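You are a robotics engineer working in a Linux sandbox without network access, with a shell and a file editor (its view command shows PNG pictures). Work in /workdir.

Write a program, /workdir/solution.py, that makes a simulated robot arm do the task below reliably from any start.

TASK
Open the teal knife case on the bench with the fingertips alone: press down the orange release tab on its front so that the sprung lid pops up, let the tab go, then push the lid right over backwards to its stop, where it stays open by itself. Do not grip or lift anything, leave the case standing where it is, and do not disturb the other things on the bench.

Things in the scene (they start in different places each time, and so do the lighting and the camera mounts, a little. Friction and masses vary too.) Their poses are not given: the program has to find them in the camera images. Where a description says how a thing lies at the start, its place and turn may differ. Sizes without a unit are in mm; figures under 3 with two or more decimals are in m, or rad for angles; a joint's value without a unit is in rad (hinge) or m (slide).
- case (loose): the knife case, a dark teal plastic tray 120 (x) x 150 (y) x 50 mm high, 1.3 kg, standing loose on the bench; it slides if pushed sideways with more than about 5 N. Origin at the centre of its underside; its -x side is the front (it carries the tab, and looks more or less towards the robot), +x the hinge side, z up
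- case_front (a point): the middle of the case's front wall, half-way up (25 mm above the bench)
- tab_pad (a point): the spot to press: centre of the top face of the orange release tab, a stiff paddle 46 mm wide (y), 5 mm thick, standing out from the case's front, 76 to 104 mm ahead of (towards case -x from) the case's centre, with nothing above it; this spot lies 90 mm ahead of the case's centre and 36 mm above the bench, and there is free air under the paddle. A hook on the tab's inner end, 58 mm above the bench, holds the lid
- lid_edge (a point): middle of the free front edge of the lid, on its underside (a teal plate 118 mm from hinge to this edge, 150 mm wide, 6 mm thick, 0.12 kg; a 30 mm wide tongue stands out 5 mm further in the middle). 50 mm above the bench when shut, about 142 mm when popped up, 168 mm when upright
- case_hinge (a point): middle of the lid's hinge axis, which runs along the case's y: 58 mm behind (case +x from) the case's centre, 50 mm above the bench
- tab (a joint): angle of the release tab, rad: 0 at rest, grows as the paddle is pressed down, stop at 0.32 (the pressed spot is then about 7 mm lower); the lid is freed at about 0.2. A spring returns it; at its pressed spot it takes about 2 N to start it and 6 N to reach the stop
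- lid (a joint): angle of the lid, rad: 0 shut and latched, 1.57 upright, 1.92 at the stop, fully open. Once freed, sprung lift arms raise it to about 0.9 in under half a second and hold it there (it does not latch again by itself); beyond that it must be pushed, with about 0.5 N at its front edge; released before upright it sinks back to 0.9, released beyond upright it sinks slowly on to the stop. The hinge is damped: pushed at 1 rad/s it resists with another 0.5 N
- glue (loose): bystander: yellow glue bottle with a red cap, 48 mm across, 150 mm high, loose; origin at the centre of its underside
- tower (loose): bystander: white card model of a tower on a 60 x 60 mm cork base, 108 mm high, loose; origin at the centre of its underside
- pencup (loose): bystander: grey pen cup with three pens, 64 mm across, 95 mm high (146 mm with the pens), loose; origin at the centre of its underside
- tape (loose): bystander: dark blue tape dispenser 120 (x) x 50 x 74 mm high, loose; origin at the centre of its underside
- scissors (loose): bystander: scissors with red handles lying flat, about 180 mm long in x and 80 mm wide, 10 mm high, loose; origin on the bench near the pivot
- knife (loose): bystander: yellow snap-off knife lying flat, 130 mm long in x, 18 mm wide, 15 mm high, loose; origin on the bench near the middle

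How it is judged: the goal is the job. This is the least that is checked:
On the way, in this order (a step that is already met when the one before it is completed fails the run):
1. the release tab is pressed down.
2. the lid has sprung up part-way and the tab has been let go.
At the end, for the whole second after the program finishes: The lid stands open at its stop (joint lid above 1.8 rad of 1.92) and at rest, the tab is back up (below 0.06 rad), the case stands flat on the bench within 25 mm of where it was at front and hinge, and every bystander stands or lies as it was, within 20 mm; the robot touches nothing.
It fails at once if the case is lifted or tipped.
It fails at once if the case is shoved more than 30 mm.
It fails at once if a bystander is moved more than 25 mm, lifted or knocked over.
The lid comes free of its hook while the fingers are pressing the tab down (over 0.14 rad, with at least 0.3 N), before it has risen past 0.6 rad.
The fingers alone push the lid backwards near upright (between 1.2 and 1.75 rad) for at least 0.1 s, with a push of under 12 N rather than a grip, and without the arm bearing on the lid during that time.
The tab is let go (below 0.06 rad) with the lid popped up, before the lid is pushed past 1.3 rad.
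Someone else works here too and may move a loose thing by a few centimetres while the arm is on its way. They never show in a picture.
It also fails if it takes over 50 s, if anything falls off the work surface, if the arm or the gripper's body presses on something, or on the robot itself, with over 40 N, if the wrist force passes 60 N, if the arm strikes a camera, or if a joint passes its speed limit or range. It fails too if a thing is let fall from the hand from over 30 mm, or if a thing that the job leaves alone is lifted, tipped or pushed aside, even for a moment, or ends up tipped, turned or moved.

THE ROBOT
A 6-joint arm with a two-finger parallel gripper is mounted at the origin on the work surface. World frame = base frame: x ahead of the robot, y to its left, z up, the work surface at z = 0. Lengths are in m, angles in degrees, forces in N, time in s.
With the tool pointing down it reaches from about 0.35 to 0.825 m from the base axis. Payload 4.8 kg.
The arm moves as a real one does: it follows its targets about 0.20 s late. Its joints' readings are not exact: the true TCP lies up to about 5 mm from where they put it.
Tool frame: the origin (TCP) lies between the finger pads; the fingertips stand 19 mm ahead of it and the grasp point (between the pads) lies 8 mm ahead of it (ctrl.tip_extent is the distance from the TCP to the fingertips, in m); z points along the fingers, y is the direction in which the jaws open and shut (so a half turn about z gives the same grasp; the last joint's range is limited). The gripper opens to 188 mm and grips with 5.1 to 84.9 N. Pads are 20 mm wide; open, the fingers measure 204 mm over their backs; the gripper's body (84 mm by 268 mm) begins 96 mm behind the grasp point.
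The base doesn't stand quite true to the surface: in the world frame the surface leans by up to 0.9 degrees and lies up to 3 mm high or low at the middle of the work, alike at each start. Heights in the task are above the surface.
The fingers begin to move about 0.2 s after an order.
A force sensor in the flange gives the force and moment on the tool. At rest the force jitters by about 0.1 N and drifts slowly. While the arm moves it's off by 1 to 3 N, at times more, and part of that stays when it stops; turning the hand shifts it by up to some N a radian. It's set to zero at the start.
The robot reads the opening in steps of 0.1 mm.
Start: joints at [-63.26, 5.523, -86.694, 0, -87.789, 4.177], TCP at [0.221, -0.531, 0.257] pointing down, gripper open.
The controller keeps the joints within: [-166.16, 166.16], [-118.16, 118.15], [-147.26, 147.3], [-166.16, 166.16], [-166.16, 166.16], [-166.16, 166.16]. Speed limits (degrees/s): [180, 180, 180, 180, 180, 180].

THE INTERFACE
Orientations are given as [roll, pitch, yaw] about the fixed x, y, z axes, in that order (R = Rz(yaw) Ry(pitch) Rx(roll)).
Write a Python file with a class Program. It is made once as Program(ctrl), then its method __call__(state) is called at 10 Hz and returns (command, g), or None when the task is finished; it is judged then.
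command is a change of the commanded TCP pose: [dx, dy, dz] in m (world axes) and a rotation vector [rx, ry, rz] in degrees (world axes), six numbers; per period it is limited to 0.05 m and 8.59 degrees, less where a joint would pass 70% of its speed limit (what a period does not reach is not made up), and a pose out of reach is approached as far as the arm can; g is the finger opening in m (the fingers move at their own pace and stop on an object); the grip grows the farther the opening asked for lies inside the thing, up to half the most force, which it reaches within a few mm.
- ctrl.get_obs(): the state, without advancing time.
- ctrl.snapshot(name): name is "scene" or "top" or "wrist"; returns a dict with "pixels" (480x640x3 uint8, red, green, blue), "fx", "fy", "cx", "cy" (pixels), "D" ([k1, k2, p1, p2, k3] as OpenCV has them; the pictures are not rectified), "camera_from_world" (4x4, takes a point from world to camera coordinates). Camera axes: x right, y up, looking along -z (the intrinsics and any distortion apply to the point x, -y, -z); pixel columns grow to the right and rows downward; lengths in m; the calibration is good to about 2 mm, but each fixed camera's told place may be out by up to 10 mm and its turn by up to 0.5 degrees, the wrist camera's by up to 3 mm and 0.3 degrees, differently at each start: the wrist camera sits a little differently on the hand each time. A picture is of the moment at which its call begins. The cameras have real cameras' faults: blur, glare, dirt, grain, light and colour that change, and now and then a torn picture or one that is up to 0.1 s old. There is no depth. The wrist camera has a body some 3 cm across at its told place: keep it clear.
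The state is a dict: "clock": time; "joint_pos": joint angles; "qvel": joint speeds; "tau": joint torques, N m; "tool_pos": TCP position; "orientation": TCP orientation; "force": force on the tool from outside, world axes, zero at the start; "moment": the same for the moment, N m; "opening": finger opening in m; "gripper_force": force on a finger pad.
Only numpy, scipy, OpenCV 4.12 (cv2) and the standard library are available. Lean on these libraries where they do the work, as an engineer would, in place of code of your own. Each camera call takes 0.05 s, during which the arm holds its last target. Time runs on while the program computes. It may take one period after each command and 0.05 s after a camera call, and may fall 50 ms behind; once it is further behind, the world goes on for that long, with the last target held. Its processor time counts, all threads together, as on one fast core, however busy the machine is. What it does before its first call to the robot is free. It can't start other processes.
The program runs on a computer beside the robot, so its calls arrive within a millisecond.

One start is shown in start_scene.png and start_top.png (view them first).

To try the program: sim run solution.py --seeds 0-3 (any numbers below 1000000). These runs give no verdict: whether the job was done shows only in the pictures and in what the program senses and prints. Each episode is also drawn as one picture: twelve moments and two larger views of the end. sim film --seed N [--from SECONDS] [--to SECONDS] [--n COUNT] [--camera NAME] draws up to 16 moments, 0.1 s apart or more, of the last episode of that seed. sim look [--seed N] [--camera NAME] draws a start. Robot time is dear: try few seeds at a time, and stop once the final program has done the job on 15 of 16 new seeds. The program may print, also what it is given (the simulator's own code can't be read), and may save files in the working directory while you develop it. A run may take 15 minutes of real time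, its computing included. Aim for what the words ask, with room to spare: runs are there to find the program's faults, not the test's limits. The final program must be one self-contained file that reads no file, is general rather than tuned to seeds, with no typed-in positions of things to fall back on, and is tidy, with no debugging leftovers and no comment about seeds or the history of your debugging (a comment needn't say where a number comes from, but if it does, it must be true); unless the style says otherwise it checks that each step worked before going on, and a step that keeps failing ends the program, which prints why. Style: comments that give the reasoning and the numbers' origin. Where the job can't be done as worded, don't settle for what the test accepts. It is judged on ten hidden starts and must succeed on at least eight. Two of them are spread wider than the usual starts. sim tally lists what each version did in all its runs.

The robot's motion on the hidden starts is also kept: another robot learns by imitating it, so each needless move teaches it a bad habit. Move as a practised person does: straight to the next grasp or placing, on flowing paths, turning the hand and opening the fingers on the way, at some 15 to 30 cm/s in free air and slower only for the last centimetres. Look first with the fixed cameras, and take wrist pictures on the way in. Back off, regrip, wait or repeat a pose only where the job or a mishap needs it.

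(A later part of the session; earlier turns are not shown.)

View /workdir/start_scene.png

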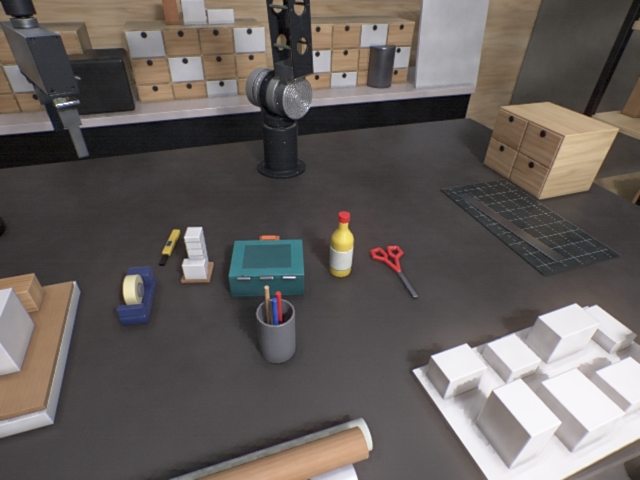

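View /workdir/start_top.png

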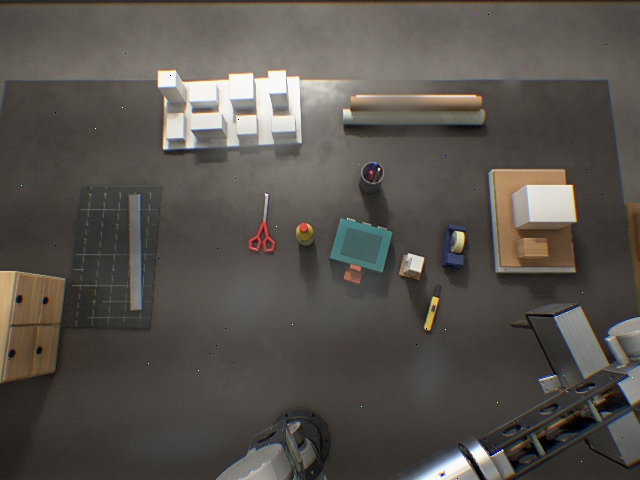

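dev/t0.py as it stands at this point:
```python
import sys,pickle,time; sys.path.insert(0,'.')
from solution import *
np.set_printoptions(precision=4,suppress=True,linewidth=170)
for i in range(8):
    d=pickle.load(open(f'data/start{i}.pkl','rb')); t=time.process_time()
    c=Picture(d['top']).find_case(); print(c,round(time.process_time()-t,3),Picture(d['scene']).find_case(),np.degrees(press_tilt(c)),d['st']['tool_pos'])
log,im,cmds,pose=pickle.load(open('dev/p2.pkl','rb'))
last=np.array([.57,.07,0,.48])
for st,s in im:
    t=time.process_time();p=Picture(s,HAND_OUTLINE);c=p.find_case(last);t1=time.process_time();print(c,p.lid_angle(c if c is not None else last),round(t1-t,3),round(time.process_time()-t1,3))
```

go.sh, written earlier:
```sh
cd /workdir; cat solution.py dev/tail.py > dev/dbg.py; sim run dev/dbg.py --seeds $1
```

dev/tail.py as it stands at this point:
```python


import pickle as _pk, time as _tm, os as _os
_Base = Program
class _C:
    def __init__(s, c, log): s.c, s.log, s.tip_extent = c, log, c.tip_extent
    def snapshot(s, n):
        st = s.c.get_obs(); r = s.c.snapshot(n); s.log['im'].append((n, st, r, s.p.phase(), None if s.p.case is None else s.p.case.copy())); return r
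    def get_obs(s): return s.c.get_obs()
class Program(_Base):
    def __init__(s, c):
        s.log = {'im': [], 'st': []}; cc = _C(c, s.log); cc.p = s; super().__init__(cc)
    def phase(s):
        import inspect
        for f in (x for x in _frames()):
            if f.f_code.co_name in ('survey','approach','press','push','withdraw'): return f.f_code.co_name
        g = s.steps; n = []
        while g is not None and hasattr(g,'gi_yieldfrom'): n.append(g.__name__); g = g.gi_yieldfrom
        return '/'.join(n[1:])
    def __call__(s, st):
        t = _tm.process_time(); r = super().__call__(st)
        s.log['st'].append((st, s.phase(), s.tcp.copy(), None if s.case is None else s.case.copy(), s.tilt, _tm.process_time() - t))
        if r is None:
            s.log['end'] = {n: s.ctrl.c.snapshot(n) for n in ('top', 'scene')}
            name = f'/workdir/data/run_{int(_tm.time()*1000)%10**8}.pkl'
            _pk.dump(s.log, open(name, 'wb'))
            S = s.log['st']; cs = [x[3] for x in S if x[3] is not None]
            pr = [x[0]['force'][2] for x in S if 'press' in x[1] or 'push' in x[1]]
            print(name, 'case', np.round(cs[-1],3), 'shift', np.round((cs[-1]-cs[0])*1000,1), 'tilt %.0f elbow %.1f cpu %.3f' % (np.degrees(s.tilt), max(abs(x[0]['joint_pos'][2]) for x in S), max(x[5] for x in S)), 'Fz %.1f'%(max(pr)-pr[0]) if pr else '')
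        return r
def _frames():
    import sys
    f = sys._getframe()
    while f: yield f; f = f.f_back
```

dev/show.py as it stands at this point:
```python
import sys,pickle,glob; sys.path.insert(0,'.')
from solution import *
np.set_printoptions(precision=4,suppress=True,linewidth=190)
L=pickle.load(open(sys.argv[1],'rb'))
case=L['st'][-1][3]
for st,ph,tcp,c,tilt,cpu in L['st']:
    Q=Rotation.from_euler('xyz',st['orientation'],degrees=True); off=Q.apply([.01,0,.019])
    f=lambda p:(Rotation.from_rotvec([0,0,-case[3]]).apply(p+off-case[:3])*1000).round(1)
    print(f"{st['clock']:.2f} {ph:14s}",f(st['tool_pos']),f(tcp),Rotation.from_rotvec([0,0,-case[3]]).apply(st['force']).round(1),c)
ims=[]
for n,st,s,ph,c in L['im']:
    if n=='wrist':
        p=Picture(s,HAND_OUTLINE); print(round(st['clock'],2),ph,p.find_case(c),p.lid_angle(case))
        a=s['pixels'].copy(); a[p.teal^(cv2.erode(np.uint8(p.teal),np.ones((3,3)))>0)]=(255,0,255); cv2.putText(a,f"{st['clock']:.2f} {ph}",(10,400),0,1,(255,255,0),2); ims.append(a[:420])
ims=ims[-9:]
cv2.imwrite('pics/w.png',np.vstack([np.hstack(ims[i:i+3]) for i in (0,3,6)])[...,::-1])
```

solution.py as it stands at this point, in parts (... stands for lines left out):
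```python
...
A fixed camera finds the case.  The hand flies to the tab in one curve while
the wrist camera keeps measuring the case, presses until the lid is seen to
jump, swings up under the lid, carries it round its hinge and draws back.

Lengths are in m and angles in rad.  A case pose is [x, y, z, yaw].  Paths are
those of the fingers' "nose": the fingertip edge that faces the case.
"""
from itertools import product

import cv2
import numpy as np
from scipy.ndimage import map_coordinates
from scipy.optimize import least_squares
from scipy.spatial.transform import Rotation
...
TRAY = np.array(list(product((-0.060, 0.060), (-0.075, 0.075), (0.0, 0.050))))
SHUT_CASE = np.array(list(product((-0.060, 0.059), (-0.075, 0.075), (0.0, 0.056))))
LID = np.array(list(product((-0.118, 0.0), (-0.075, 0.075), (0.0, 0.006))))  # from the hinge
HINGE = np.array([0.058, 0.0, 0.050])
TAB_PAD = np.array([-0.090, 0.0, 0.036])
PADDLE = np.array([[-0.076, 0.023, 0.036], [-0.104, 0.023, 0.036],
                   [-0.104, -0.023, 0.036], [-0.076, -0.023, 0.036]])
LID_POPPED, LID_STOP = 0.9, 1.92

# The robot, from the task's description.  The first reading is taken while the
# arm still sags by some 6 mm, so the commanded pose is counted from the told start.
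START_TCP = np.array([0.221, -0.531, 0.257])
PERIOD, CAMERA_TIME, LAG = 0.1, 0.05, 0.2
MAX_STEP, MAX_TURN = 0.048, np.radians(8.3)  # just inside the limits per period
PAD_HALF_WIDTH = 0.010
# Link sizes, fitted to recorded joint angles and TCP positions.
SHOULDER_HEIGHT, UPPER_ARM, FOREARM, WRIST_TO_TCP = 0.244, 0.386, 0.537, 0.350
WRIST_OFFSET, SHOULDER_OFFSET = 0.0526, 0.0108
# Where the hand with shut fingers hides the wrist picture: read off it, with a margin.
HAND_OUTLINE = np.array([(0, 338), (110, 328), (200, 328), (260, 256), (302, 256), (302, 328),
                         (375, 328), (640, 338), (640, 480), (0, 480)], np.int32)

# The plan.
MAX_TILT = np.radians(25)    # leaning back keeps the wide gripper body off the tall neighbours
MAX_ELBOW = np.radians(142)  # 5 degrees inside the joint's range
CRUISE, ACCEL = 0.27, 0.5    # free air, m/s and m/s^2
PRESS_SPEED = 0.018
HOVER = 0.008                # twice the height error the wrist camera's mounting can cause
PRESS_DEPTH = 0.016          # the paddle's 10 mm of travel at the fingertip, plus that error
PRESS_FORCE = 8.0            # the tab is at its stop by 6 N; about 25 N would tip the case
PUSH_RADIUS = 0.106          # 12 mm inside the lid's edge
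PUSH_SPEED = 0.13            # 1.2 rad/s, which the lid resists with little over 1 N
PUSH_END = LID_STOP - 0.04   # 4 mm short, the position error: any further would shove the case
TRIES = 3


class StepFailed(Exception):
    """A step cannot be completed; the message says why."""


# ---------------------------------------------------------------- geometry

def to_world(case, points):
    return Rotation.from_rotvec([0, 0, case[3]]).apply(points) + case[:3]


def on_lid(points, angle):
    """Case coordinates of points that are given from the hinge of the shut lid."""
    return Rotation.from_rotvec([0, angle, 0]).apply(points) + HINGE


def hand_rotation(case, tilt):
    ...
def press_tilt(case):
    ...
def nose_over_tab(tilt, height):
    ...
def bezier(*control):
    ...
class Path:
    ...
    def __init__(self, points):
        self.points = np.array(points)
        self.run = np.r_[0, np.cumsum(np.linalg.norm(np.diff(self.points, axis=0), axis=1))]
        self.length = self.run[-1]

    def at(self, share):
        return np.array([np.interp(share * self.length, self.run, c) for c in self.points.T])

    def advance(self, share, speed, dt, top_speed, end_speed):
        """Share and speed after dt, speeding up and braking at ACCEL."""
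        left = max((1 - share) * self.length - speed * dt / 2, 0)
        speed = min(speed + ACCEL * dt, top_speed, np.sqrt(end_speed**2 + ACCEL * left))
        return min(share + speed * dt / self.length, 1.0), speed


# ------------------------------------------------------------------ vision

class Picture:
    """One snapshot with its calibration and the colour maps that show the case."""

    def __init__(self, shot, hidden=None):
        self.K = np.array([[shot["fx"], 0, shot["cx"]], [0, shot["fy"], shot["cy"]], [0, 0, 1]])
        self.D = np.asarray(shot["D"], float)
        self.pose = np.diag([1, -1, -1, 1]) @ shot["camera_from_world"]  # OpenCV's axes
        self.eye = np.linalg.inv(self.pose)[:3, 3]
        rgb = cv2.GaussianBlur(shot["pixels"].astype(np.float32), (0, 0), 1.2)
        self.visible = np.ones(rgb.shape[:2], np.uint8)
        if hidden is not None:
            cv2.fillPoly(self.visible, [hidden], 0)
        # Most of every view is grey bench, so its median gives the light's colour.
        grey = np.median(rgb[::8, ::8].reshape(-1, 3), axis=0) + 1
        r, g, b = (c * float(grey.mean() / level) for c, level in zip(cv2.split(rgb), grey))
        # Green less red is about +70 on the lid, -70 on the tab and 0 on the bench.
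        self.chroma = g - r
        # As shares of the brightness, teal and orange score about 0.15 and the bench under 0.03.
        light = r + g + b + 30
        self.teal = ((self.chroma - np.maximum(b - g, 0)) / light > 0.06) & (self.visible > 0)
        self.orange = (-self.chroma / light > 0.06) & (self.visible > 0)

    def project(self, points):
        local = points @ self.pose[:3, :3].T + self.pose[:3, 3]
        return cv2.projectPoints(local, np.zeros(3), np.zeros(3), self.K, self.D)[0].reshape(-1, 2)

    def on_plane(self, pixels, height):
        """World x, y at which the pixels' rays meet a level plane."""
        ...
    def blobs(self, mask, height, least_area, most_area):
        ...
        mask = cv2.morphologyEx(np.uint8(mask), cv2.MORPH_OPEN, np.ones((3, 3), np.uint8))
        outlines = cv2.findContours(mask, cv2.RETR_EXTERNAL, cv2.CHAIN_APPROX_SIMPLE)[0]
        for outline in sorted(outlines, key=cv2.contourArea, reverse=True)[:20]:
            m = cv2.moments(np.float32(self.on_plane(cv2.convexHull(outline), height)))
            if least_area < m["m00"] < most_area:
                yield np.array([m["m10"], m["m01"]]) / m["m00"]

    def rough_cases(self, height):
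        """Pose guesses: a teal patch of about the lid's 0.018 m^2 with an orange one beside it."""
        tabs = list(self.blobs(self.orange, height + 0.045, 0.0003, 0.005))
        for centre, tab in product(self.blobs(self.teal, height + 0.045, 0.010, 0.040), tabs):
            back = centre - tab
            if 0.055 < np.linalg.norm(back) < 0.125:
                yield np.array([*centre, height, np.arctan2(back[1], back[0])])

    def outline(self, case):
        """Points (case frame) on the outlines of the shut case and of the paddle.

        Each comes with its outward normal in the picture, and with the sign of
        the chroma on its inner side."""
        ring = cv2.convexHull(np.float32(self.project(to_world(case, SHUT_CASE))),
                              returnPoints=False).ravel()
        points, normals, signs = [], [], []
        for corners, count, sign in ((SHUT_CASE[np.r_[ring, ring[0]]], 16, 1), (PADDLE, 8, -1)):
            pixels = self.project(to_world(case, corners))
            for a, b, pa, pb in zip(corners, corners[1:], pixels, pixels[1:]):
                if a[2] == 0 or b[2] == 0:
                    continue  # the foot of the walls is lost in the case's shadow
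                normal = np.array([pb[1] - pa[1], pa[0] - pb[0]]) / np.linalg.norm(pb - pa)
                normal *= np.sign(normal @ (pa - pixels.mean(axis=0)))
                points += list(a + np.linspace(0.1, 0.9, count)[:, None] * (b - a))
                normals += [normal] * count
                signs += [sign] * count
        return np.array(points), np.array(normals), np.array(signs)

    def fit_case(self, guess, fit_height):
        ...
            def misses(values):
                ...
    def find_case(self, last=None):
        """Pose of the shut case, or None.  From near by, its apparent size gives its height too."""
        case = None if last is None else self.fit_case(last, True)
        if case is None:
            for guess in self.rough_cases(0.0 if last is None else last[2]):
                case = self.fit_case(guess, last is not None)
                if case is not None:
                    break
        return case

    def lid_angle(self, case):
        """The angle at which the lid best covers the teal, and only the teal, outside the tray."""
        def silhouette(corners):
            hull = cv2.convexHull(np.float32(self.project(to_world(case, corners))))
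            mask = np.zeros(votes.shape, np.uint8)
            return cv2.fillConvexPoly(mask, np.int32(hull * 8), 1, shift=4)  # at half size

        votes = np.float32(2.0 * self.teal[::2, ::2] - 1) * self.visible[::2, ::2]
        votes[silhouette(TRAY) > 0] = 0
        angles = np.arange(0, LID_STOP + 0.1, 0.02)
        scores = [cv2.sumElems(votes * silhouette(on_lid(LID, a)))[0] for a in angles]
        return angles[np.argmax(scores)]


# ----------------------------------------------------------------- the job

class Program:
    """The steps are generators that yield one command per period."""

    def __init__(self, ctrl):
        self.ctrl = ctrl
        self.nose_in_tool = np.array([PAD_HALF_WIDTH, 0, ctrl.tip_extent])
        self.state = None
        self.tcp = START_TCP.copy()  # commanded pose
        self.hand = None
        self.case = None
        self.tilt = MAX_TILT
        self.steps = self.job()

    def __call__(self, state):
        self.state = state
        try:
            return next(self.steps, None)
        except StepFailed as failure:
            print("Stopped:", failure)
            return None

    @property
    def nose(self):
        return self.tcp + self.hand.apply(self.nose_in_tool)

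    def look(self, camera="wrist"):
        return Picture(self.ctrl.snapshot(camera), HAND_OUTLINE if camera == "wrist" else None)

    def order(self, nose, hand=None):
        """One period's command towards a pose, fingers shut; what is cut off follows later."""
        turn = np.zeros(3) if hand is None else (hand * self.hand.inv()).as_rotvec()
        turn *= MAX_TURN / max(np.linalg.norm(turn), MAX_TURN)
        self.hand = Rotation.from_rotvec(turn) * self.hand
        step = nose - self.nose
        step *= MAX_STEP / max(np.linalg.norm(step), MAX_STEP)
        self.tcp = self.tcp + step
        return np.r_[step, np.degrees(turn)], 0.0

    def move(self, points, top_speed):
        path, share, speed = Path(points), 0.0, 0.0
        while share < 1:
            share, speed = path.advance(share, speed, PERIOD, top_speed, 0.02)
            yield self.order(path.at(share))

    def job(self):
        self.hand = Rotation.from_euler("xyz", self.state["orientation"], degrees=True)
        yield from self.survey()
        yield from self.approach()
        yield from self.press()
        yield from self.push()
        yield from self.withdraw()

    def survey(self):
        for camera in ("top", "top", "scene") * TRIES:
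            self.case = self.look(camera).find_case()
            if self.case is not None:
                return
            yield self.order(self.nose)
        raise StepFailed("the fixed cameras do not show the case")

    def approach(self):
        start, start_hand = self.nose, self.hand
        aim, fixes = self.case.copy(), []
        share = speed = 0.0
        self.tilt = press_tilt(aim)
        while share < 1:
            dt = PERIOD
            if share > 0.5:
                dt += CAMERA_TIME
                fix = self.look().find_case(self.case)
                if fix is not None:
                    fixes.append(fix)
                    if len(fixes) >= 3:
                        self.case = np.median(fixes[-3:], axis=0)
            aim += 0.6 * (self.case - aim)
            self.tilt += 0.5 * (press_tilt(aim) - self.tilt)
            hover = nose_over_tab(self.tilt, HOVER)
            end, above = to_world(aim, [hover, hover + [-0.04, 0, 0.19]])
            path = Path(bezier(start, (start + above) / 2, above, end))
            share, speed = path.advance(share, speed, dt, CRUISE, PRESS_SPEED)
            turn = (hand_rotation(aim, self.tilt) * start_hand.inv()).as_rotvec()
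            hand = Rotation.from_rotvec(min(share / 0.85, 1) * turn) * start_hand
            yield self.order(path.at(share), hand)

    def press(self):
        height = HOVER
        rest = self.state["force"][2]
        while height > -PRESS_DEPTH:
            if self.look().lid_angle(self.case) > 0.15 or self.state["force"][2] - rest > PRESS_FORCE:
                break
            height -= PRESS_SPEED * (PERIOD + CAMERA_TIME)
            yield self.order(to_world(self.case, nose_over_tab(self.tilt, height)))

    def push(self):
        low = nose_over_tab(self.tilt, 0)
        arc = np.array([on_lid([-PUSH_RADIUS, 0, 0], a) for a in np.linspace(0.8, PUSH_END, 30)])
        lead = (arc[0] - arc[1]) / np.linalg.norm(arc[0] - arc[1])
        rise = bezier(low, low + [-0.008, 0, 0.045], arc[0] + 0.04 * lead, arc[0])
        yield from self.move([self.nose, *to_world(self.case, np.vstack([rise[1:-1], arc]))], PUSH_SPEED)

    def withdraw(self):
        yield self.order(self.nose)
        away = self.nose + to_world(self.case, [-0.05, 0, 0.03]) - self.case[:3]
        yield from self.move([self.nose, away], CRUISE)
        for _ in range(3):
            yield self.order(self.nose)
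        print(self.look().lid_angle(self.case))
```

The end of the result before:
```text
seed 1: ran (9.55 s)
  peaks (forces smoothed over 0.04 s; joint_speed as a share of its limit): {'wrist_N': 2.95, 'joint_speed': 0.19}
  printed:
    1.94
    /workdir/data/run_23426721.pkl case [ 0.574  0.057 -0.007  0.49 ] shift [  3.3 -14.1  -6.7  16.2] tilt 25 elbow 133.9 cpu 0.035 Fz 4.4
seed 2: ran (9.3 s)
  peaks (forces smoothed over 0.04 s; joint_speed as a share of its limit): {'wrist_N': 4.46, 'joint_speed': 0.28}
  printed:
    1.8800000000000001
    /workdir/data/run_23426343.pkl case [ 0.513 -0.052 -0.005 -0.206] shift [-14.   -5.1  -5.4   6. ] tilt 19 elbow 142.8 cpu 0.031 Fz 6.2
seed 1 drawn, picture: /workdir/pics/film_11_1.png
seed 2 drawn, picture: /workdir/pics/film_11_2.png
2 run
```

```bash
cd /workdir; python3 dev/show.py data/run_23426343.pkl
```

View /workdir/pics/w.png

View /workdir/pics/film_11_2.png

```text
0.00 approach       [-183.7 -536.1  237.5] [-181.9 -531.8  243.3] [0. 0. 0.] [ 0.5271 -0.0468  0.     -0.2117]
0.15 approach       [-183.7 -536.1  237.4] [-180.8 -521.9  243.3] [ 0.  -0.  -0.6] [ 0.5271 -0.0468  0.     -0.2117]
0.25 approach       [-184.2 -534.8  237.9] [-179.2 -507.1  243.3] [ 0.1 -1.6 -1.3] [ 0.5271 -0.0468  0.     -0.2117]
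0.35 approach       [-183.1 -528.8  240.4] [-176.8 -487.4  243.3] [-0.5 -1.4 -1.6] [ 0.5271 -0.0468  0.     -0.2117]
0.45 approach       [-181.6 -518.3  242.2] [-173.7 -462.8  243.3] [ 0.2 -0.9 -1.8] [ 0.5271 -0.0468  0.     -0.2117]
0.55 approach       [-179.3 -502.9  243.2] [-170.3 -436.2  243.2] [ 0.1 -0.2 -1. ] [ 0.5271 -0.0468  0.     -0.2117]
0.65 approach       [-176.1 -482.3  243.6] [-166.7 -409.6  242.9] [-1.   0.1 -1.2] [ 0.5271 -0.0468  0.     -0.2117]
0.75 approach       [-172.7 -458.   244.1] [-162.9 -383.   242.4] [ 0.7 -0.7 -1.7] [ 0.5271 -0.0468  0.     -0.2117]
0.85 approach       [-171.1 -430.   244. ] [-159.2 -356.3  241.6] [-1.8  2.1 -1. ] [ 0.5271 -0.0468  0.     -0.2117]
0.95 approach       [-167.2 -403.8  243.9] [-155.3 -329.7  240.6] [-0.3  0.4 -0.8] [ 0.5271 -0.0468  0.     -0.2117]
1.05 approach       [-163.4 -377.3  243.5] [-151.2 -303.1  239.1] [ 0.2 -0.1 -1. ] [ 0.5271 -0.0468  0.     -0.2117]
1.15 approach       [-159.6 -350.7  242.7] [-147.1 -276.6  237.2] [-0.2 -0.3 -0. ] [ 0.5271 -0.0468  0.     -0.2117]
1.25 approach       [-155.7 -324.2  241.6] [-142.9 -250.1  234.8] [-0.1 -0.  -1.8] [ 0.5271 -0.0468  0.     -0.2117]
1.35 approach       [-151.7 -297.5  240.1] [-138.5 -223.7  231.7] [-1.1 -0.  -2.2] [ 0.5271 -0.0468  0.     -0.2117]
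1.45 approach       [-147.2 -270.3  237.9] [-133.9 -197.4  227.7] [-0.2  0.7 -2.2] [ 0.5271 -0.0468  0.     -0.2117]
1.55 approach       [-142.9 -243.5  235.2] [-127.  -158.6  219.8] [-0.   1.  -1.8] [ 0.5271 -0.0468  0.     -0.2117]
1.70 approach       [-136.  -205.   230.5] [-119.4 -120.4  208.9] [ 0.7  0.7 -1.4] [ 0.5271 -0.0468  0.     -0.2117]
1.85 approach       [-130.8 -171.5  223.6] [-117.6  -86.1  189. ] [-0.   0.9 -1.2] [ 0.5121 -0.0498 -0.0087 -0.21  ]
2.00 approach       [-123.1 -130.9  213.7] [-111.6  -54.2  165.9] [-0.8  4.6 -0.7] [ 0.5121 -0.0508 -0.0082 -0.2095]
2.15 approach       [-120.1  -97.   196.8] [-104.   -30.   139.9] [-1.1  0.9 -0.9] [ 0.5126 -0.0509 -0.0081 -0.2077]
2.30 approach       [-115.4  -62.7  175.8] [-96.7 -14.2 114.5] [-0.2  5.  -1.2] [ 0.5127 -0.0516 -0.008  -0.2077]
2.45 approach       [-108.5  -36.3  153.9] [-90.6  -5.3  91.9] [-1.4  1.5 -1.1] [ 0.5127 -0.0519 -0.0077 -0.2094]
2.60 approach       [-102.   -17.9  127.7] [-86.2  -1.7  74.3] [-0.6  1.4 -0.4] [ 0.5126 -0.0524 -0.0061 -0.2094]
2.75 approach       [-96.4  -6.8 103.4] [-83.3  -0.4  61.5] [-1.2  2.4 -1.9] [ 0.5126 -0.0524 -0.0057 -0.2084]
2.90 approach       [-91.7  -1.2  83.8] [-81.5  -0.1  53.8] [-1.7  2.  -1.7] [ 0.5129 -0.0522 -0.0055 -0.2081]
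3.05 approach       [-87.1   0.6  68.9] [-80.8  -0.1  51.4] [-0.7  0.5 -1.1] [ 0.5131 -0.0521 -0.0055 -0.2064]
3.20 approach       [-84.    1.6  58.7] [-80.6  -0.   50.2] [-0.8  1.1 -1.2] [ 0.5131 -0.052  -0.0054 -0.2057]
3.35 press          [-82.1   1.4  53.8] [-80.5   0.   47.6] [ 0.2  1.1 -0.7] [ 0.5131 -0.052  -0.0054 -0.2057]
3.50 press          [-81.6   0.6  51.1] [-80.5  -0.   45. ] [-0.6  1.1 -0.7] [ 0.5131 -0.052  -0.0054 -0.2057]
3.65 press          [-80.9   0.2  49.3] [-80.4  -0.   42.3] [-0.5  1.1 -0.7] [ 0.5131 -0.052  -0.0054 -0.2057]
3.80 press          [-80.8  -0.1  46.8] [-80.4  -0.   39.7] [-0.6  1.6 -0.2] [ 0.5131 -0.052  -0.0054 -0.2057]
3.95 press          [-80.6  -0.1  44.3] [-80.4  -0.   37. ] [-1.4  1.6  1.4] [ 0.5131 -0.052  -0.0054 -0.2057]
4.10 press          [-80.7  -0.1  41.5] [-80.4  -0.   34.3] [-1.3  1.1  1.4] [ 0.5131 -0.052  -0.0054 -0.2057]
4.25 press          [-80.6  -0.1  38.8] [-80.4  -0.   31.6] [-1.5  1.4  1.9] [ 0.5131 -0.052  -0.0054 -0.2057]
4.40 push/move      [-80.3  -0.1  36.3] [-80.5  -0.   36.6] [-0.7  1.1  2.6] [ 0.5131 -0.052  -0.0054 -0.2057]
4.55 push/move      [-79.8  -0.2  34.3] [-81.   -0.   46.6] [-1.6  1.3  5.5] [ 0.5131 -0.052  -0.0054 -0.2057]
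4.65 push/move      [-79.9  -0.2  34.4] [-80.9  -0.   59.5] [1.6 1.9 3.5] [ 0.5131 -0.052  -0.0054 -0.2057]
4.75 push/move      [-80.8  -0.4  37.8] [-77.2  -0.   71.9] [1.5 3.5 0.5] [ 0.5131 -0.052  -0.0054 -0.2057]
4.85 push/move      [-84.7  -2.2  45.7] [-70.3  -0.1  82.6] [-1.6  1.1 -2.6] [ 0.5131 -0.052  -0.0054 -0.2057]
4.95 push/move      [-82.1  -1.2  58.5] [-61.   -0.1  91.8] [-1.   1.5 -1.9] [ 0.5131 -0.052  -0.0054 -0.2057]
5.05 push/move      [-76.1  -0.5  72.3] [-50.7  -0.1  99.9] [-2.4  1.  -1.8] [ 0.5131 -0.052  -0.0054 -0.2057]
5.15 push/move      [-67.7   0.   84.8] [-40.   -0.  107.4] [-1.1  0.8 -1.2] [ 0.5131 -0.052  -0.0054 -0.2057]
5.25 push/move      [-59.   -0.   94.1] [-29.4  -0.  114.9] [-0.5  1.7 -1.3] [ 0.5131 -0.052  -0.0054 -0.2057]
5.35 push/move      [-49.2  -0.1 102.3] [-19.2  -0.  123. ] [-1.1  1.6 -1.5] [ 0.5131 -0.052  -0.0054 -0.2057]
5.45 push/move      [-38.9  -0.1 110. ] [ -9.6  -0.  131.7] [-0.8  1.  -1.7] [ 0.5131 -0.052  -0.0054 -0.2057]
5.55 push/move      [-28.7  -0.1 117.9] [  0.9  -0.  139.4] [-1.1  1.3 -1.3] [ 0.5131 -0.052  -0.0054 -0.2057]
5.65 push/move      [-18.7  -0.2 126.1] [ 12.3  -0.  145.7] [-1.   1.7 -1.7] [ 0.5131 -0.052  -0.0054 -0.2057]
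5.75 push/move      [ -8.5  -0.2 134.1] [ 24.3  -0.  150.6] [-1.2  1.1 -1.5] [ 0.5131 -0.052  -0.0054 -0.2057]
5.85 push/move      [  1.9  -0.1 141.1] [ 36.8  -0.  154. ] [-2.1  1.  -0.7] [ 0.5131 -0.052  -0.0054 -0.2057]
5.95 push/move      [ 13.4  -0.1 147.4] [ 49.7  -0.  155.8] [-2.   1.5 -1.1] [ 0.5131 -0.052  -0.0054 -0.2057]
6.05 push/move      [ 25.5  -0.1 152.1] [ 62.7  -0.  156. ] [-2.6  1.5  0.2] [ 0.5131 -0.052  -0.0054 -0.2057]
6.15 push/move      [ 37.7  -0.2 155.2] [ 73.2  -0.  155. ] [-1.7  2.3 -0.6] [ 0.5131 -0.052  -0.0054 -0.2057]
6.25 push/move      [ 49.4  -0.4 156.4] [ 81.2  -0.1 153.5] [-1.5  0.8 -0.4] [ 0.5131 -0.052  -0.0054 -0.2057]
6.35 push/move      [ 61.1  -0.5 156.6] [ 86.6  -0.1 152.2] [-1.3  2.3 -0.4] [ 0.5131 -0.052  -0.0054 -0.2057]
6.45 push/move      [ 71.5  -0.5 155.7] [ 89.6  -0.1 151.3] [-0.5  1.4 -0.2] [ 0.5131 -0.052  -0.0054 -0.2057]
6.55 push/move      [ 79.5  -0.7 154.2] [ 90.3  -0.1 151.1] [ 0.   1.5 -1.1] [ 0.5131 -0.052  -0.0054 -0.2057]
6.65 withdraw       [ 84.8  -1.  152.7] [ 90.3  -0.1 151.1] [-0.5  1.3 -1.6] [ 0.5131 -0.052  -0.0054 -0.2057]
6.75 withdraw/move  [ 87.8  -1.6 151.9] [ 86.1  -0.1 153.6] [ 0.1  1.8 -1.2] [ 0.5131 -0.052  -0.0054 -0.2057]
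6.85 withdraw/move  [ 89.1  -2.4 151.7] [ 77.5  -0.1 158.8] [ 0.1  1.5 -1. ] [ 0.5131 -0.052  -0.0054 -0.2057]
6.95 withdraw/move  [ 89.   -3.3 151.9] [ 65.5  -0.1 166. ] [-0.5  1.8 -3. ] [ 0.5131 -0.052  -0.0054 -0.2057]
7.05 withdraw/move  [ 85.8  -3.3 157.3] [ 56.3  -0.1 171.6] [ 0.7  2.4 -1.1] [ 0.5131 -0.052  -0.0054 -0.2057]
7.15 withdraw/move  [ 75.8  -2.1 162.2] [ 49.1  -0.1 175.9] [ 0.6  1.6 -0.9] [ 0.5131 -0.052  -0.0054 -0.2057]
7.25 withdraw/move  [ 65.5  -0.8 168. ] [ 44.1  -0.  178.9] [-0.8  1.  -0.7] [ 0.5131 -0.052  -0.0054 -0.2057]
7.35 withdraw/move  [ 56.4   0.2 172.9] [ 41.2  -0.  180.6] [-1.2  1.7 -1.2] [ 0.5131 -0.052  -0.0054 -0.2057]
7.45 withdraw/move  [ 49.4   0.4 176.7] [ 40.4  -0.  181.1] [-0.5  1.1 -1.3] [ 0.5131 -0.052  -0.0054 -0.2057]
7.55 withdraw       [ 44.6   0.4 179.4] [ 40.4  -0.  181.1] [-0.5  1.1 -0.9] [ 0.5131 -0.052  -0.0054 -0.2057]
7.65 withdraw       [ 41.9   0.3 180.7] [ 40.4  -0.  181.1] [-0.5  1.1 -1.3] [ 0.5131 -0.052  -0.0054 -0.2057]
7.75 withdraw       [ 40.7   0.2 181.3] [ 40.4  -0.  181.1] [-0.2  1.3 -1.7] [ 0.5131 -0.052  -0.0054 -0.2057]
7.85                [ 40.2   0.1 181.4] [ 40.4  -0.  181.1] [-0.3  1.4 -1.5] [ 0.5131 -0.052  -0.0054 -0.2057]
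1.55 approach [ 0.5121 -0.0494 -0.0089 -0.2115] 0.0
1.7 approach [ 0.5121 -0.0498 -0.0087 -0.2095] 0.0
1.85 approach [ 0.5119 -0.0508 -0.0081 -0.21  ] 0.0
2.0 approach [ 0.5126 -0.0509 -0.0082 -0.2074] 0.0
2.15 approach [ 0.5127 -0.0516 -0.008  -0.2077] 0.0
2.3 approach [ 0.513  -0.0519 -0.0077 -0.2094] 0.0
2.45 approach [ 0.5126 -0.0525 -0.0061 -0.2094] 0.0
2.6 approach [ 0.5125 -0.0524 -0.0057 -0.2084] 0.0
2.75 approach [ 0.5129 -0.0522 -0.0055 -0.2064] 0.0
2.9 approach [ 0.5131 -0.0521 -0.0055 -0.2081] 0.0
3.05 approach [ 0.5132 -0.052  -0.0054 -0.2049] 0.0
3.2 approach [ 0.5131 -0.0518 -0.0054 -0.2057] 0.0
3.35 press [ 0.5131 -0.0517 -0.0053 -0.2064] 0.0
3.5 press [ 0.513  -0.0517 -0.0053 -0.2064] 0.0
3.65 press [ 0.5132 -0.0517 -0.0053 -0.2066] 0.0
3.8 press [ 0.513  -0.0516 -0.0054 -0.207 ] 0.0
3.95 press [ 0.513  -0.0516 -0.0052 -0.2071] 0.0
4.1 press [ 0.513  -0.0516 -0.0052 -0.2065] 0.0
4.25 press [ 0.5125 -0.0514 -0.0044 -0.2054] 0.0
4.4 press None 0.36
7.85 withdraw None 1.8800000000000001
```

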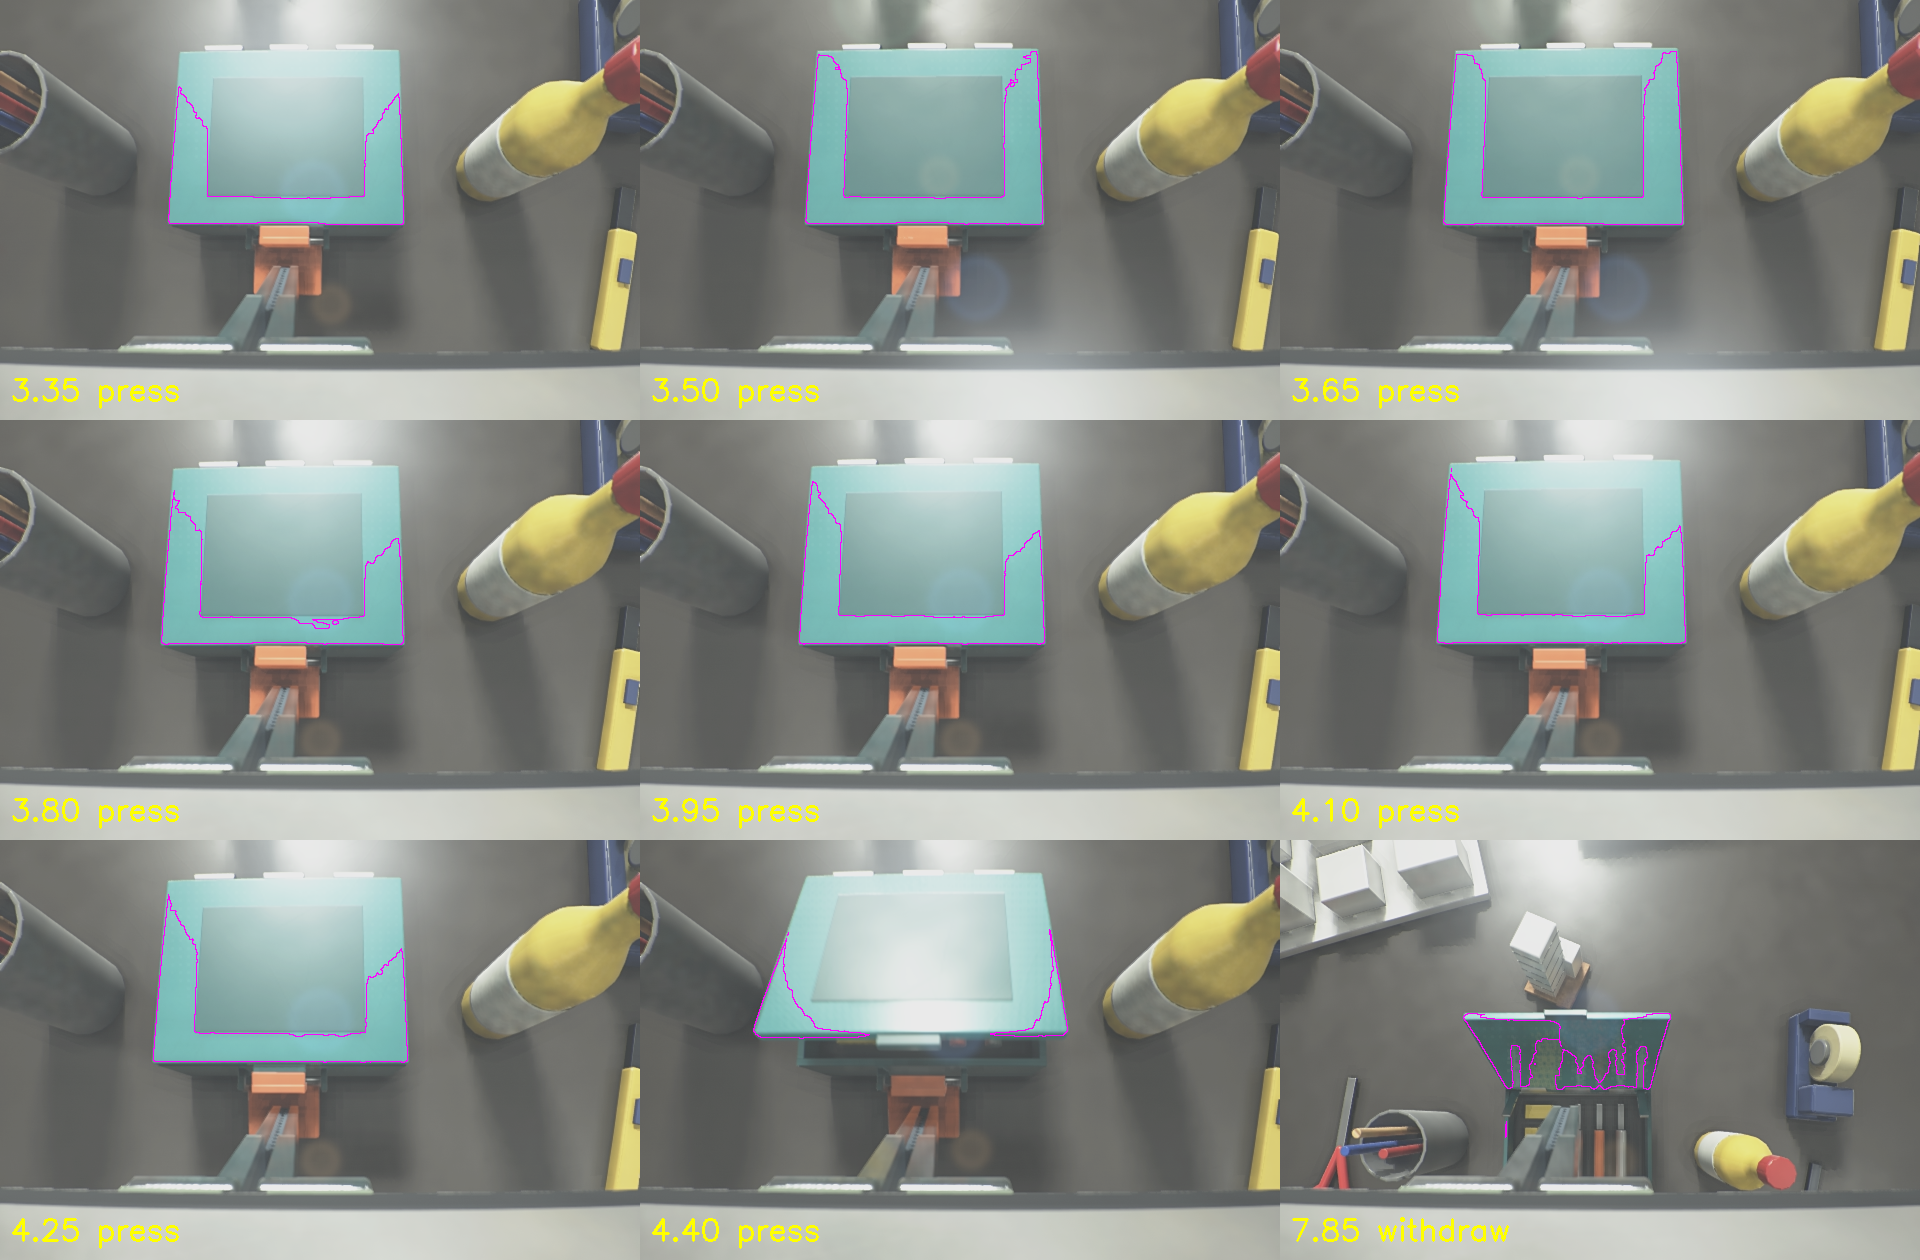

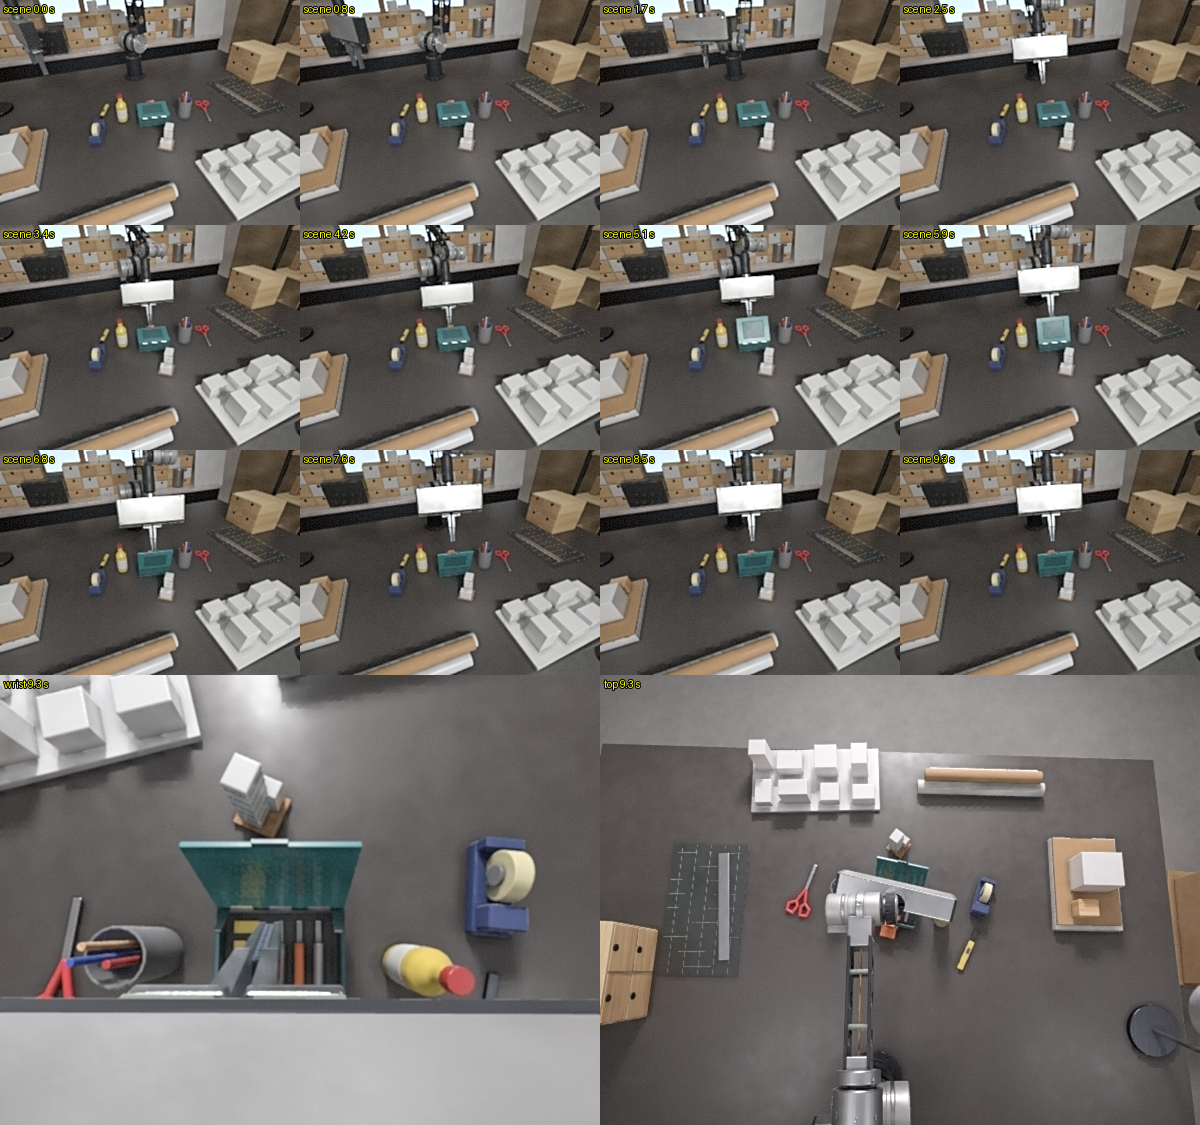

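```bash
cd /workdir; python3 - <<'E'
s=open('solution.py').read()
def rep(a,b):
    global s
    assert s.count(a)==1,a
    s=s.replace(a,b)
rep('LID_POPPED, LID_STOP = 0.9, 1.92','LID_STOP = 1.92')
rep('PERIOD, CAMERA_TIME, LAG = 0.1, 0.05, 0.2','PERIOD, CAMERA_TIME = 0.1, 0.05')
a=s.index('CRUISE, ACCEL'); b=s.index('class StepFailed')
s=s[:a]+'''CRUISE = 0.27                # m/s in free air
ACCEL, BRAKE = 0.5, 0.3      # m/s^2; gentle, so that the lagging arm keeps to the path
LOOK_FROM = 0.38             # path left when the case is well inside the wrist picture
SAFE_HEIGHT = 0.085          # nose height at which the fingers clear the shut case anywhere
HOVER = 0.008                # twice the error that the wrist camera's mounting can cause
PRESS_SPEED = 0.018          # slow enough to turn back near the tab's stop once the lid jumps
PRESS_DEPTH = 0.016          # the paddle's 10 mm of travel under the fingertip, plus that error
PRESS_FORCE = 8.0            # N; the tab is at its stop by 6 N, about 25 N would tip the case
PUSH_RADIUS = 0.106          # 12 mm inside the lid's edge
PUSH_SPEED = 0.13            # 1.2 rad/s, which the lid resists with little over 1 N
PUSH_END = LID_STOP - 0.04   # 4 mm, the position error, is left to the lid's own weight:
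PUSH_FORCE = 3.5             # a push on the stop slides the case at about 5 N
TRIES = 3


'''+s[b:]
rep('''def on_lid(''','''def to_case(case, points):
    return Rotation.from_rotvec([0, 0, -case[3]]).apply(points - case[:3])


def tab_shift(case, other):
    """How far apart two case poses put the tab, along the bench."""
    return np.linalg.norm((to_world(case, TAB_PAD) - to_world(other, TAB_PAD))[:2])


def on_lid(''')
a=s.index('    def advance('); b=s.index('# ------------------------------------------------------------------ vision')
s=s[:a]+'''    def advance(self, share, speed, dt, top_speed, goal=1.0):
        """Share and speed after dt, braking so as to reach the share `goal` at a crawl."""
        left = max((goal - share) * self.length - speed * dt / 2, 0)
        speed = min(speed + ACCEL * dt, top_speed, np.sqrt(PRESS_SPEED**2 + 2 * BRAKE * left))
        return min(share + speed * dt / self.length, goal), speed


'''+s[b:]
a=s.index('        # As shares of'); b=s.index('    def project')
s=s[:a]+'''        # As shares of the brightness, teal and orange score about 0.15 and the bench 0;
        # glare can bring them below 0.06.  Blue beyond green is the tape dispenser.
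        light = r + g + b + 30
        self.teal = (self.chroma - np.maximum(b - g, 0)) / light * self.visible
        self.orange = -self.chroma / light * self.visible

'''+s[b:]
a=s.index('    def rough_cases'); b=s.index('    def outline')
s=s[:a]+'''    def rough_cases(self, last):
        """Pose guesses, likeliest first.

        After the last pose come teal patches of about the lid's 0.018 m^2 that
        have an orange one beside them, and then the last pose slid to that tab."""
        height = 0.0
        if last is not None:
            height = last[2]
            yield last
        for level in (0.06, 0.03):
            tabs = list(self.blobs(self.orange > level, height + 0.045, 0.0003, 0.005))
            lids = self.blobs(self.teal > level, height + 0.045, 0.008, 0.040)
            for centre, tab in product(lids, tabs):
                back = centre - tab
                if 0.050 < np.linalg.norm(back) < 0.125:
                    yield np.array([*centre, height, np.arctan2(back[1], back[0])])
                    if last is not None:
                        yield last + [*(tab - to_world(last, [-0.082, 0, 0])[:2]), 0, 0]

'''+s[b:]
a=s.index('        case = None if last is None else self.fit_case'); b=s.index('    def lid_angle')
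s=s[:a]+'''        fits = (self.fit_case(guess, last is not None) for guess in islice(self.rough_cases(last), 5))
        return next((case for case in fits if case is not None), None)

'''+s[b:]
rep('from itertools import product','from itertools import islice, product')
rep("votes = np.float32(2.0 * self.teal[::2, ::2] - 1) * self.visible[::2, ::2]","votes = np.clip(self.teal[::2, ::2] / 0.025 - 1, -1, 1) * self.visible[::2, ::2]")
a=s.index('class Program:')
s=s[:a]+'''class Program:
    """The steps are generators that yield one command per period."""

    def __init__(self, ctrl):
        self.ctrl = ctrl
        self.nose_in_tool = np.array([PAD_HALF_WIDTH, 0, ctrl.tip_extent])
        self.state = None
        self.tcp, self.hand = START_TCP.copy(), None  # the commanded pose
        self.dt = PERIOD  # length of this cycle, camera calls included
        self.case = None
        self.fixes = []   # (time, pose) of the case as the wrist camera saw it
        self.tilt = MAX_TILT
        self.steps = self.job()

    def __call__(self, state):
        self.state, self.dt = state, PERIOD
        return next(self.steps, None)

    @property
    def nose(self):
        return self.tcp + self.hand.apply(self.nose_in_tool)

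    def look(self, camera="wrist"):
        self.dt += CAMERA_TIME
        return Picture(self.ctrl.snapshot(camera), HAND_OUTLINE if camera == "wrist" else None)

    def track(self, picture):
        """Update the case's pose from a wrist picture; True if it rests on three fresh fits.

        Their median rejects a torn or late picture, yet follows a case that is moved."""
        now = self.state["clock"]
        fix = picture.find_case(self.case)
        if fix is not None:
            self.fixes.append((now, fix))
        fresh = [pose for time, pose in self.fixes[-3:] if now - time < 1.0]
        if len(fresh) == 3:
            self.case = np.median(fresh, axis=0)
        return len(fresh) == 3

    def order(self, nose, hand=None):
        """One period's command towards a pose, fingers shut; what is cut off follows later."""
        turn = np.zeros(3) if hand is None else (hand * self.hand.inv()).as_rotvec()
        turn *= MAX_TURN / max(np.linalg.norm(turn), MAX_TURN)
        self.hand = Rotation.from_rotvec(turn) * self.hand
        step = nose - self.nose
        step *= MAX_STEP / max(np.linalg.norm(step), MAX_STEP)
        self.tcp = self.tcp + step
        return np.r_[step, np.degrees(turn)], 0.0

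    def move(self, points, top_speed):
        """Lead the nose from where it is through points in the case's frame."""
        path, share, speed = Path([self.nose, *to_world(self.case, points)]), 0.0, 0.0
        while share < 1:
            share, speed = path.advance(share, speed, self.dt, top_speed)
            yield self.order(path.at(share))

    def job(self):
        self.hand = Rotation.from_euler("xyz", self.state["orientation"], degrees=True)
        if not (yield from self.survey()):
            print("Stopped: the fixed cameras do not show the case.")
            return
        latched = True
        for _ in range(TRIES):
            try:
                if latched:
                    yield from self.approach()
                    yield from self.press()
                yield from self.push()
                yield from self.withdraw()
                return
            except StepFailed as failure:
                print(f"Failed: {failure}.")
                latched = yield from self.stand_off()
        print(f"Stopped: the case is not open after {TRIES} tries.")

    def survey(self):
        """Find the case to 2 cm or so; the scene camera is a reserve, as things can hide its view."""
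        for camera in ("top", "top", "scene") * TRIES:
            self.case = self.look(camera).find_case()
            if self.case is not None:
                return True
            yield self.order(self.nose)
        return False

    def approach(self):
        """One curve to just over the tab, bent on the way to where the wrist camera sees it."""
        start, start_hand = self.nose, self.hand
        aim = self.case.copy()
        self.tilt = press_tilt(aim)
        # Coming down from in front and above keeps the fingertips over the
        # 150 mm bystanders until the hand is past them.
        left = np.linalg.norm(to_world(aim, TAB_PAD) - start)
        lead = min(left / 3, 0.19) * np.array([-0.2, 0, 1])
        deadline = self.state["clock"] + left / CRUISE + 4.0
        share = speed = 0.0
        while share < 1:
            if self.state["clock"] > deadline:
                raise StepFailed("the wrist camera gives no steady view of the shut case")
            sure = left < LOOK_FROM and self.track(self.look())
            off = tab_shift(aim, self.case)
            low = to_case(aim, self.nose)[2] < SAFE_HEIGHT - 0.010
            if low and off > 0.010:
                raise StepFailed("the case moved under the fingers")
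            aim += 0.6 * (self.case - aim)  # eased, to keep the path smooth
            self.tilt += 0.5 * (press_tilt(aim) - self.tilt)
            hover = nose_over_tab(self.tilt, HOVER)
            end, above = to_world(aim, [hover, hover + lead])
            path = Path(bezier(start, (start + above) / 2, above, end))
            # The last centimetres are only for a hand that is aimed at a case it can see.
            gate = 1 - (SAFE_HEIGHT - hover[2]) / path.length
            goal = 1.0 if sure and off < 0.006 else max(gate, share)
            share, speed = path.advance(share, speed, self.dt, CRUISE, goal)
            left = (1 - share) * path.length
            turn = (hand_rotation(aim, self.tilt) * start_hand.inv()).as_rotvec()
            hand = Rotation.from_rotvec(min(share / 0.85, 1) * turn) * start_hand
            yield self.order(path.at(share), hand)

    def press(self):
        """Press straight down until the lid is seen to leave its hook."""
        height, rests, waited = HOVER, [], 0
        while True:
            if self.look().lid_angle(self.case) > 0.15 and height < 0:
                return
            # The sensor's zero wanders with the arm's pose: take it just before the touch.
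            force = self.state["force"][2]
            if height > 0:
                rests.append(force)
            if waited or height < -PRESS_DEPTH or force - np.median(rests) > PRESS_FORCE:
                waited += 1  # hold while the arm catches up and the lid gets going
                if waited > 3:
                    raise StepFailed("pressing the tab did not free the lid")
            else:
                height -= PRESS_SPEED * self.dt
            yield self.order(to_world(self.case, nose_over_tab(self.tilt, height)))

    def push(self):
        """Rise off the tab, swing in under the popped lid and carry it round to its stop.

        The nose follows the lid's own arc, so it neither rubs nor lifts the case."""
        here = to_case(self.case, self.nose)
        arc = np.array([on_lid([-PUSH_RADIUS, 0, 0], a) for a in np.linspace(0.8, PUSH_END, 30)])
        lead = (arc[0] - arc[1]) / np.linalg.norm(arc[0] - arc[1])
        rise = bezier(here, [here[0] - 0.008, 0, SAFE_HEIGHT], arc[0] + 0.04 * lead, arc[0])
        popped, rests, blocked = False, [], 0
        for command in self.move(np.vstack([rise[1:-1], arc]), PUSH_SPEED):
            yield command
            x, _, z = to_case(self.case, self.nose)
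            if not popped and z > 0.060:  # the tab is being let go: is the lid up?
                popped = self.look().lid_angle(self.case) > 0.5
                if not popped and x > arc[0, 0] - 0.020:
                    raise StepFailed("the lid did not spring up")
            force = self.state["force"] @ [-np.cos(self.case[3]), -np.sin(self.case[3]), 0]
            if x < arc[0, 0]:
                rests.append(force)
            elif x > HINGE[0]:
                # Two readings, as single ones jump when a joint reverses.
                blocked = blocked + 1 if force - np.median(rests) > PUSH_FORCE else 0
                if blocked == 2:
                    return
        yield self.order(self.nose)  # lets the lagging arm finish the arc

    def withdraw(self):
        """Draw back out of the lid's sweep and see that it stays at its stop."""
        yield from self.move([HINGE + [-0.005, 0, 0.145]], CRUISE)
        seen_open = 0
        for _ in range(12):
            angle = self.look().lid_angle(self.case)
            seen_open += angle > LID_STOP - 0.1  # the measurement is good to some 0.05 rad
            if seen_open == 2:
                return
            yield self.order(self.nose)
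        raise StepFailed(f"the lid did not stay at its stop (seen at {angle:.2f} rad)")

    def stand_off(self):
        """After a mishap, go clear in front of the case; True if the lid is still shut."""
        here = to_case(self.case, self.nose)
        clear = np.array([-0.100, 0, SAFE_HEIGHT + 0.015])
        level = max(here[2], clear[2])  # from behind, this passes over the lid's edge
        corner = [clear[0], 0, level]
        yield from self.move(bezier(here, [(here[0] + clear[0]) / 2, here[1], level], corner, clear)[1:],
                             CRUISE)
        angles = []
        for _ in range(3):
            picture = self.look()
            if self.track(picture):
                return True
            angles.append(picture.lid_angle(self.case))
            yield self.order(self.nose)
        return np.median(angles) < 0.5
'''
open('solution.py','w').write(s)
E
sed -i "s/'push','withdraw')/'push','withdraw','stand_off')/" dev/tail.py
sed -i 's/a\[p.teal^(cv2.erode(np.uint8(p.teal)/a[(p.teal>.025)^(cv2.erode(np.uint8(p.teal>.025)/' dev/show.py
python3 dev/t0.py | head -12; bash dev/go.sh 3-8
```

```text
[ 0.5655  0.032   0.     -0.0018] 0.023 [ 0.5718  0.033   0.     -0.0185] 25.0 [ 0.2199 -0.5302  0.2512]
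[ 0.5272 -0.0604  0.     -0.0518] 0.017 [ 0.5029 -0.0558  0.     -0.0418] 21.0 [ 0.2199 -0.5302  0.2512]
[ 0.5271 -0.0468  0.     -0.2117] 0.018 [ 0.5183 -0.0454  0.     -0.214 ] 21.0 [ 0.2199 -0.5302  0.2512]
[0.571  0.0708 0.     0.4736] 0.014 None 25.0 [ 0.2199 -0.5302  0.2512]
[ 0.5764 -0.0641  0.     -0.2611] 0.014 [ 0.5711 -0.0618  0.     -0.2555] 25.0 [ 0.2199 -0.5302  0.2512]
[0.5382 0.0475 0.     0.0375] 0.015 [0.5435 0.0498 0.     0.0208] 22.0 [ 0.2199 -0.5302  0.2512]
[ 0.5754  0.0713  0.     -0.4276] 0.014 [ 0.5784  0.0686  0.     -0.4115] 25.0 [ 0.2199 -0.5302  0.2512]
[ 0.5332 -0.017   0.     -0.1342] 0.015 [ 0.528  -0.0095  0.     -0.1586] 21.0 [ 0.2199 -0.5302  0.2512]
[ 0.5745  0.0555 -0.0079  0.4837] 0.06 0.019 0.01
[ 0.574   0.0551 -0.0072  0.4884] 0.06 0.016 0.009
[ 0.5743  0.0554 -0.0076  0.4846] 0.04 0.014 0.01
[ 0.5746  0.0554 -0.0079  0.488 ] 0.06 0.017 0.009
seed 3: ran (9.05 s)
  peaks (forces smoothed over 0.04 s; joint_speed as a share of its limit): {'wrist_N': 3.17, 'joint_speed': 0.27}
  printed:
    /workdir/data/run_23612387.pkl case [ 0.561  0.035 -0.005  0.005] shift [-4.   3.2 -4.6  7.1] tilt 25 elbow 142.8 cpu 0.069 Fz 3.9
seed 4: ran (8.7 s)
  peaks (forces smoothed over 0.04 s; joint_speed as a share of its limit): {'wrist_N': 3.19, 'joint_speed': 0.25}
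  printed:
    /workdir/data/run_23612457.pkl case [ 0.584 -0.067 -0.006 -0.248] shift [ 7.2 -2.9 -6.5 13.2] tilt 25 elbow 139.2 cpu 0.045 Fz 3.4
seed 5: ran (9.35 s)
  peaks (forces smoothed over 0.04 s; joint_speed as a share of its limit): {'wrist_N': 3.11, 'joint_speed': 0.3}
  printed:
    /workdir/data/run_23612457.pkl case [ 0.579  0.068 -0.005 -0.41 ] shift [ 3.1 -3.2 -4.9 17.8] tilt 25 elbow 134.0 cpu 0.033 Fz 3.9
seed 6: ran (9.45 s)
  peaks (forces smoothed over 0.04 s; joint_speed as a share of its limit): {'wrist_N': 13.41, 'joint_speed': 0.27}
  printed:
    /workdir/data/run_23614161.pkl case [ 0.539  0.046 -0.004  0.043] shift [ 0.5 -1.2 -3.8  5.8] tilt 22 elbow 143.0 cpu 0.065 Fz 13.6
seed 7: ran (9.05 s)
  peaks (forces smoothed over 0.04 s; joint_speed as a share of its limit): {'wrist_N': 3.06, 'joint_speed': 0.27}
  printed:
    /workdir/data/run_23631139.pkl case [ 0.533 -0.017 -0.005 -0.13 ] shift [-0.3 -0.3 -4.5  3.8] tilt 21 elbow 142.9 cpu 0.064 Fz 3.2
seed 8: ran (8.95 s)
  peaks (forces smoothed over 0.04 s; joint_speed as a share of its limit): {'wrist_N': 3.23, 'joint_speed': 0.28}
  printed:
    /workdir/data/run_23632359.pkl case [ 0.562 -0.034 -0.004 -0.302] shift [-4.5  3.4 -4.  11. ] tilt 25 elbow 141.9 cpu 0.064 Fz 3.6
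seed 3 drawn, picture: /workdir/pics/film_17_3.png
seed 4 drawn, picture: /workdir/pics/film_17_4.png
seed 5 drawn, picture: /workdir/pics/film_17_5.png
seed 6 drawn, picture: /workdir/pics/film_17_6.png
seed 7 drawn, picture: /workdir/pics/film_17_7.png
seed 8 drawn, picture: /workdir/pics/film_17_8.png
6 run
```

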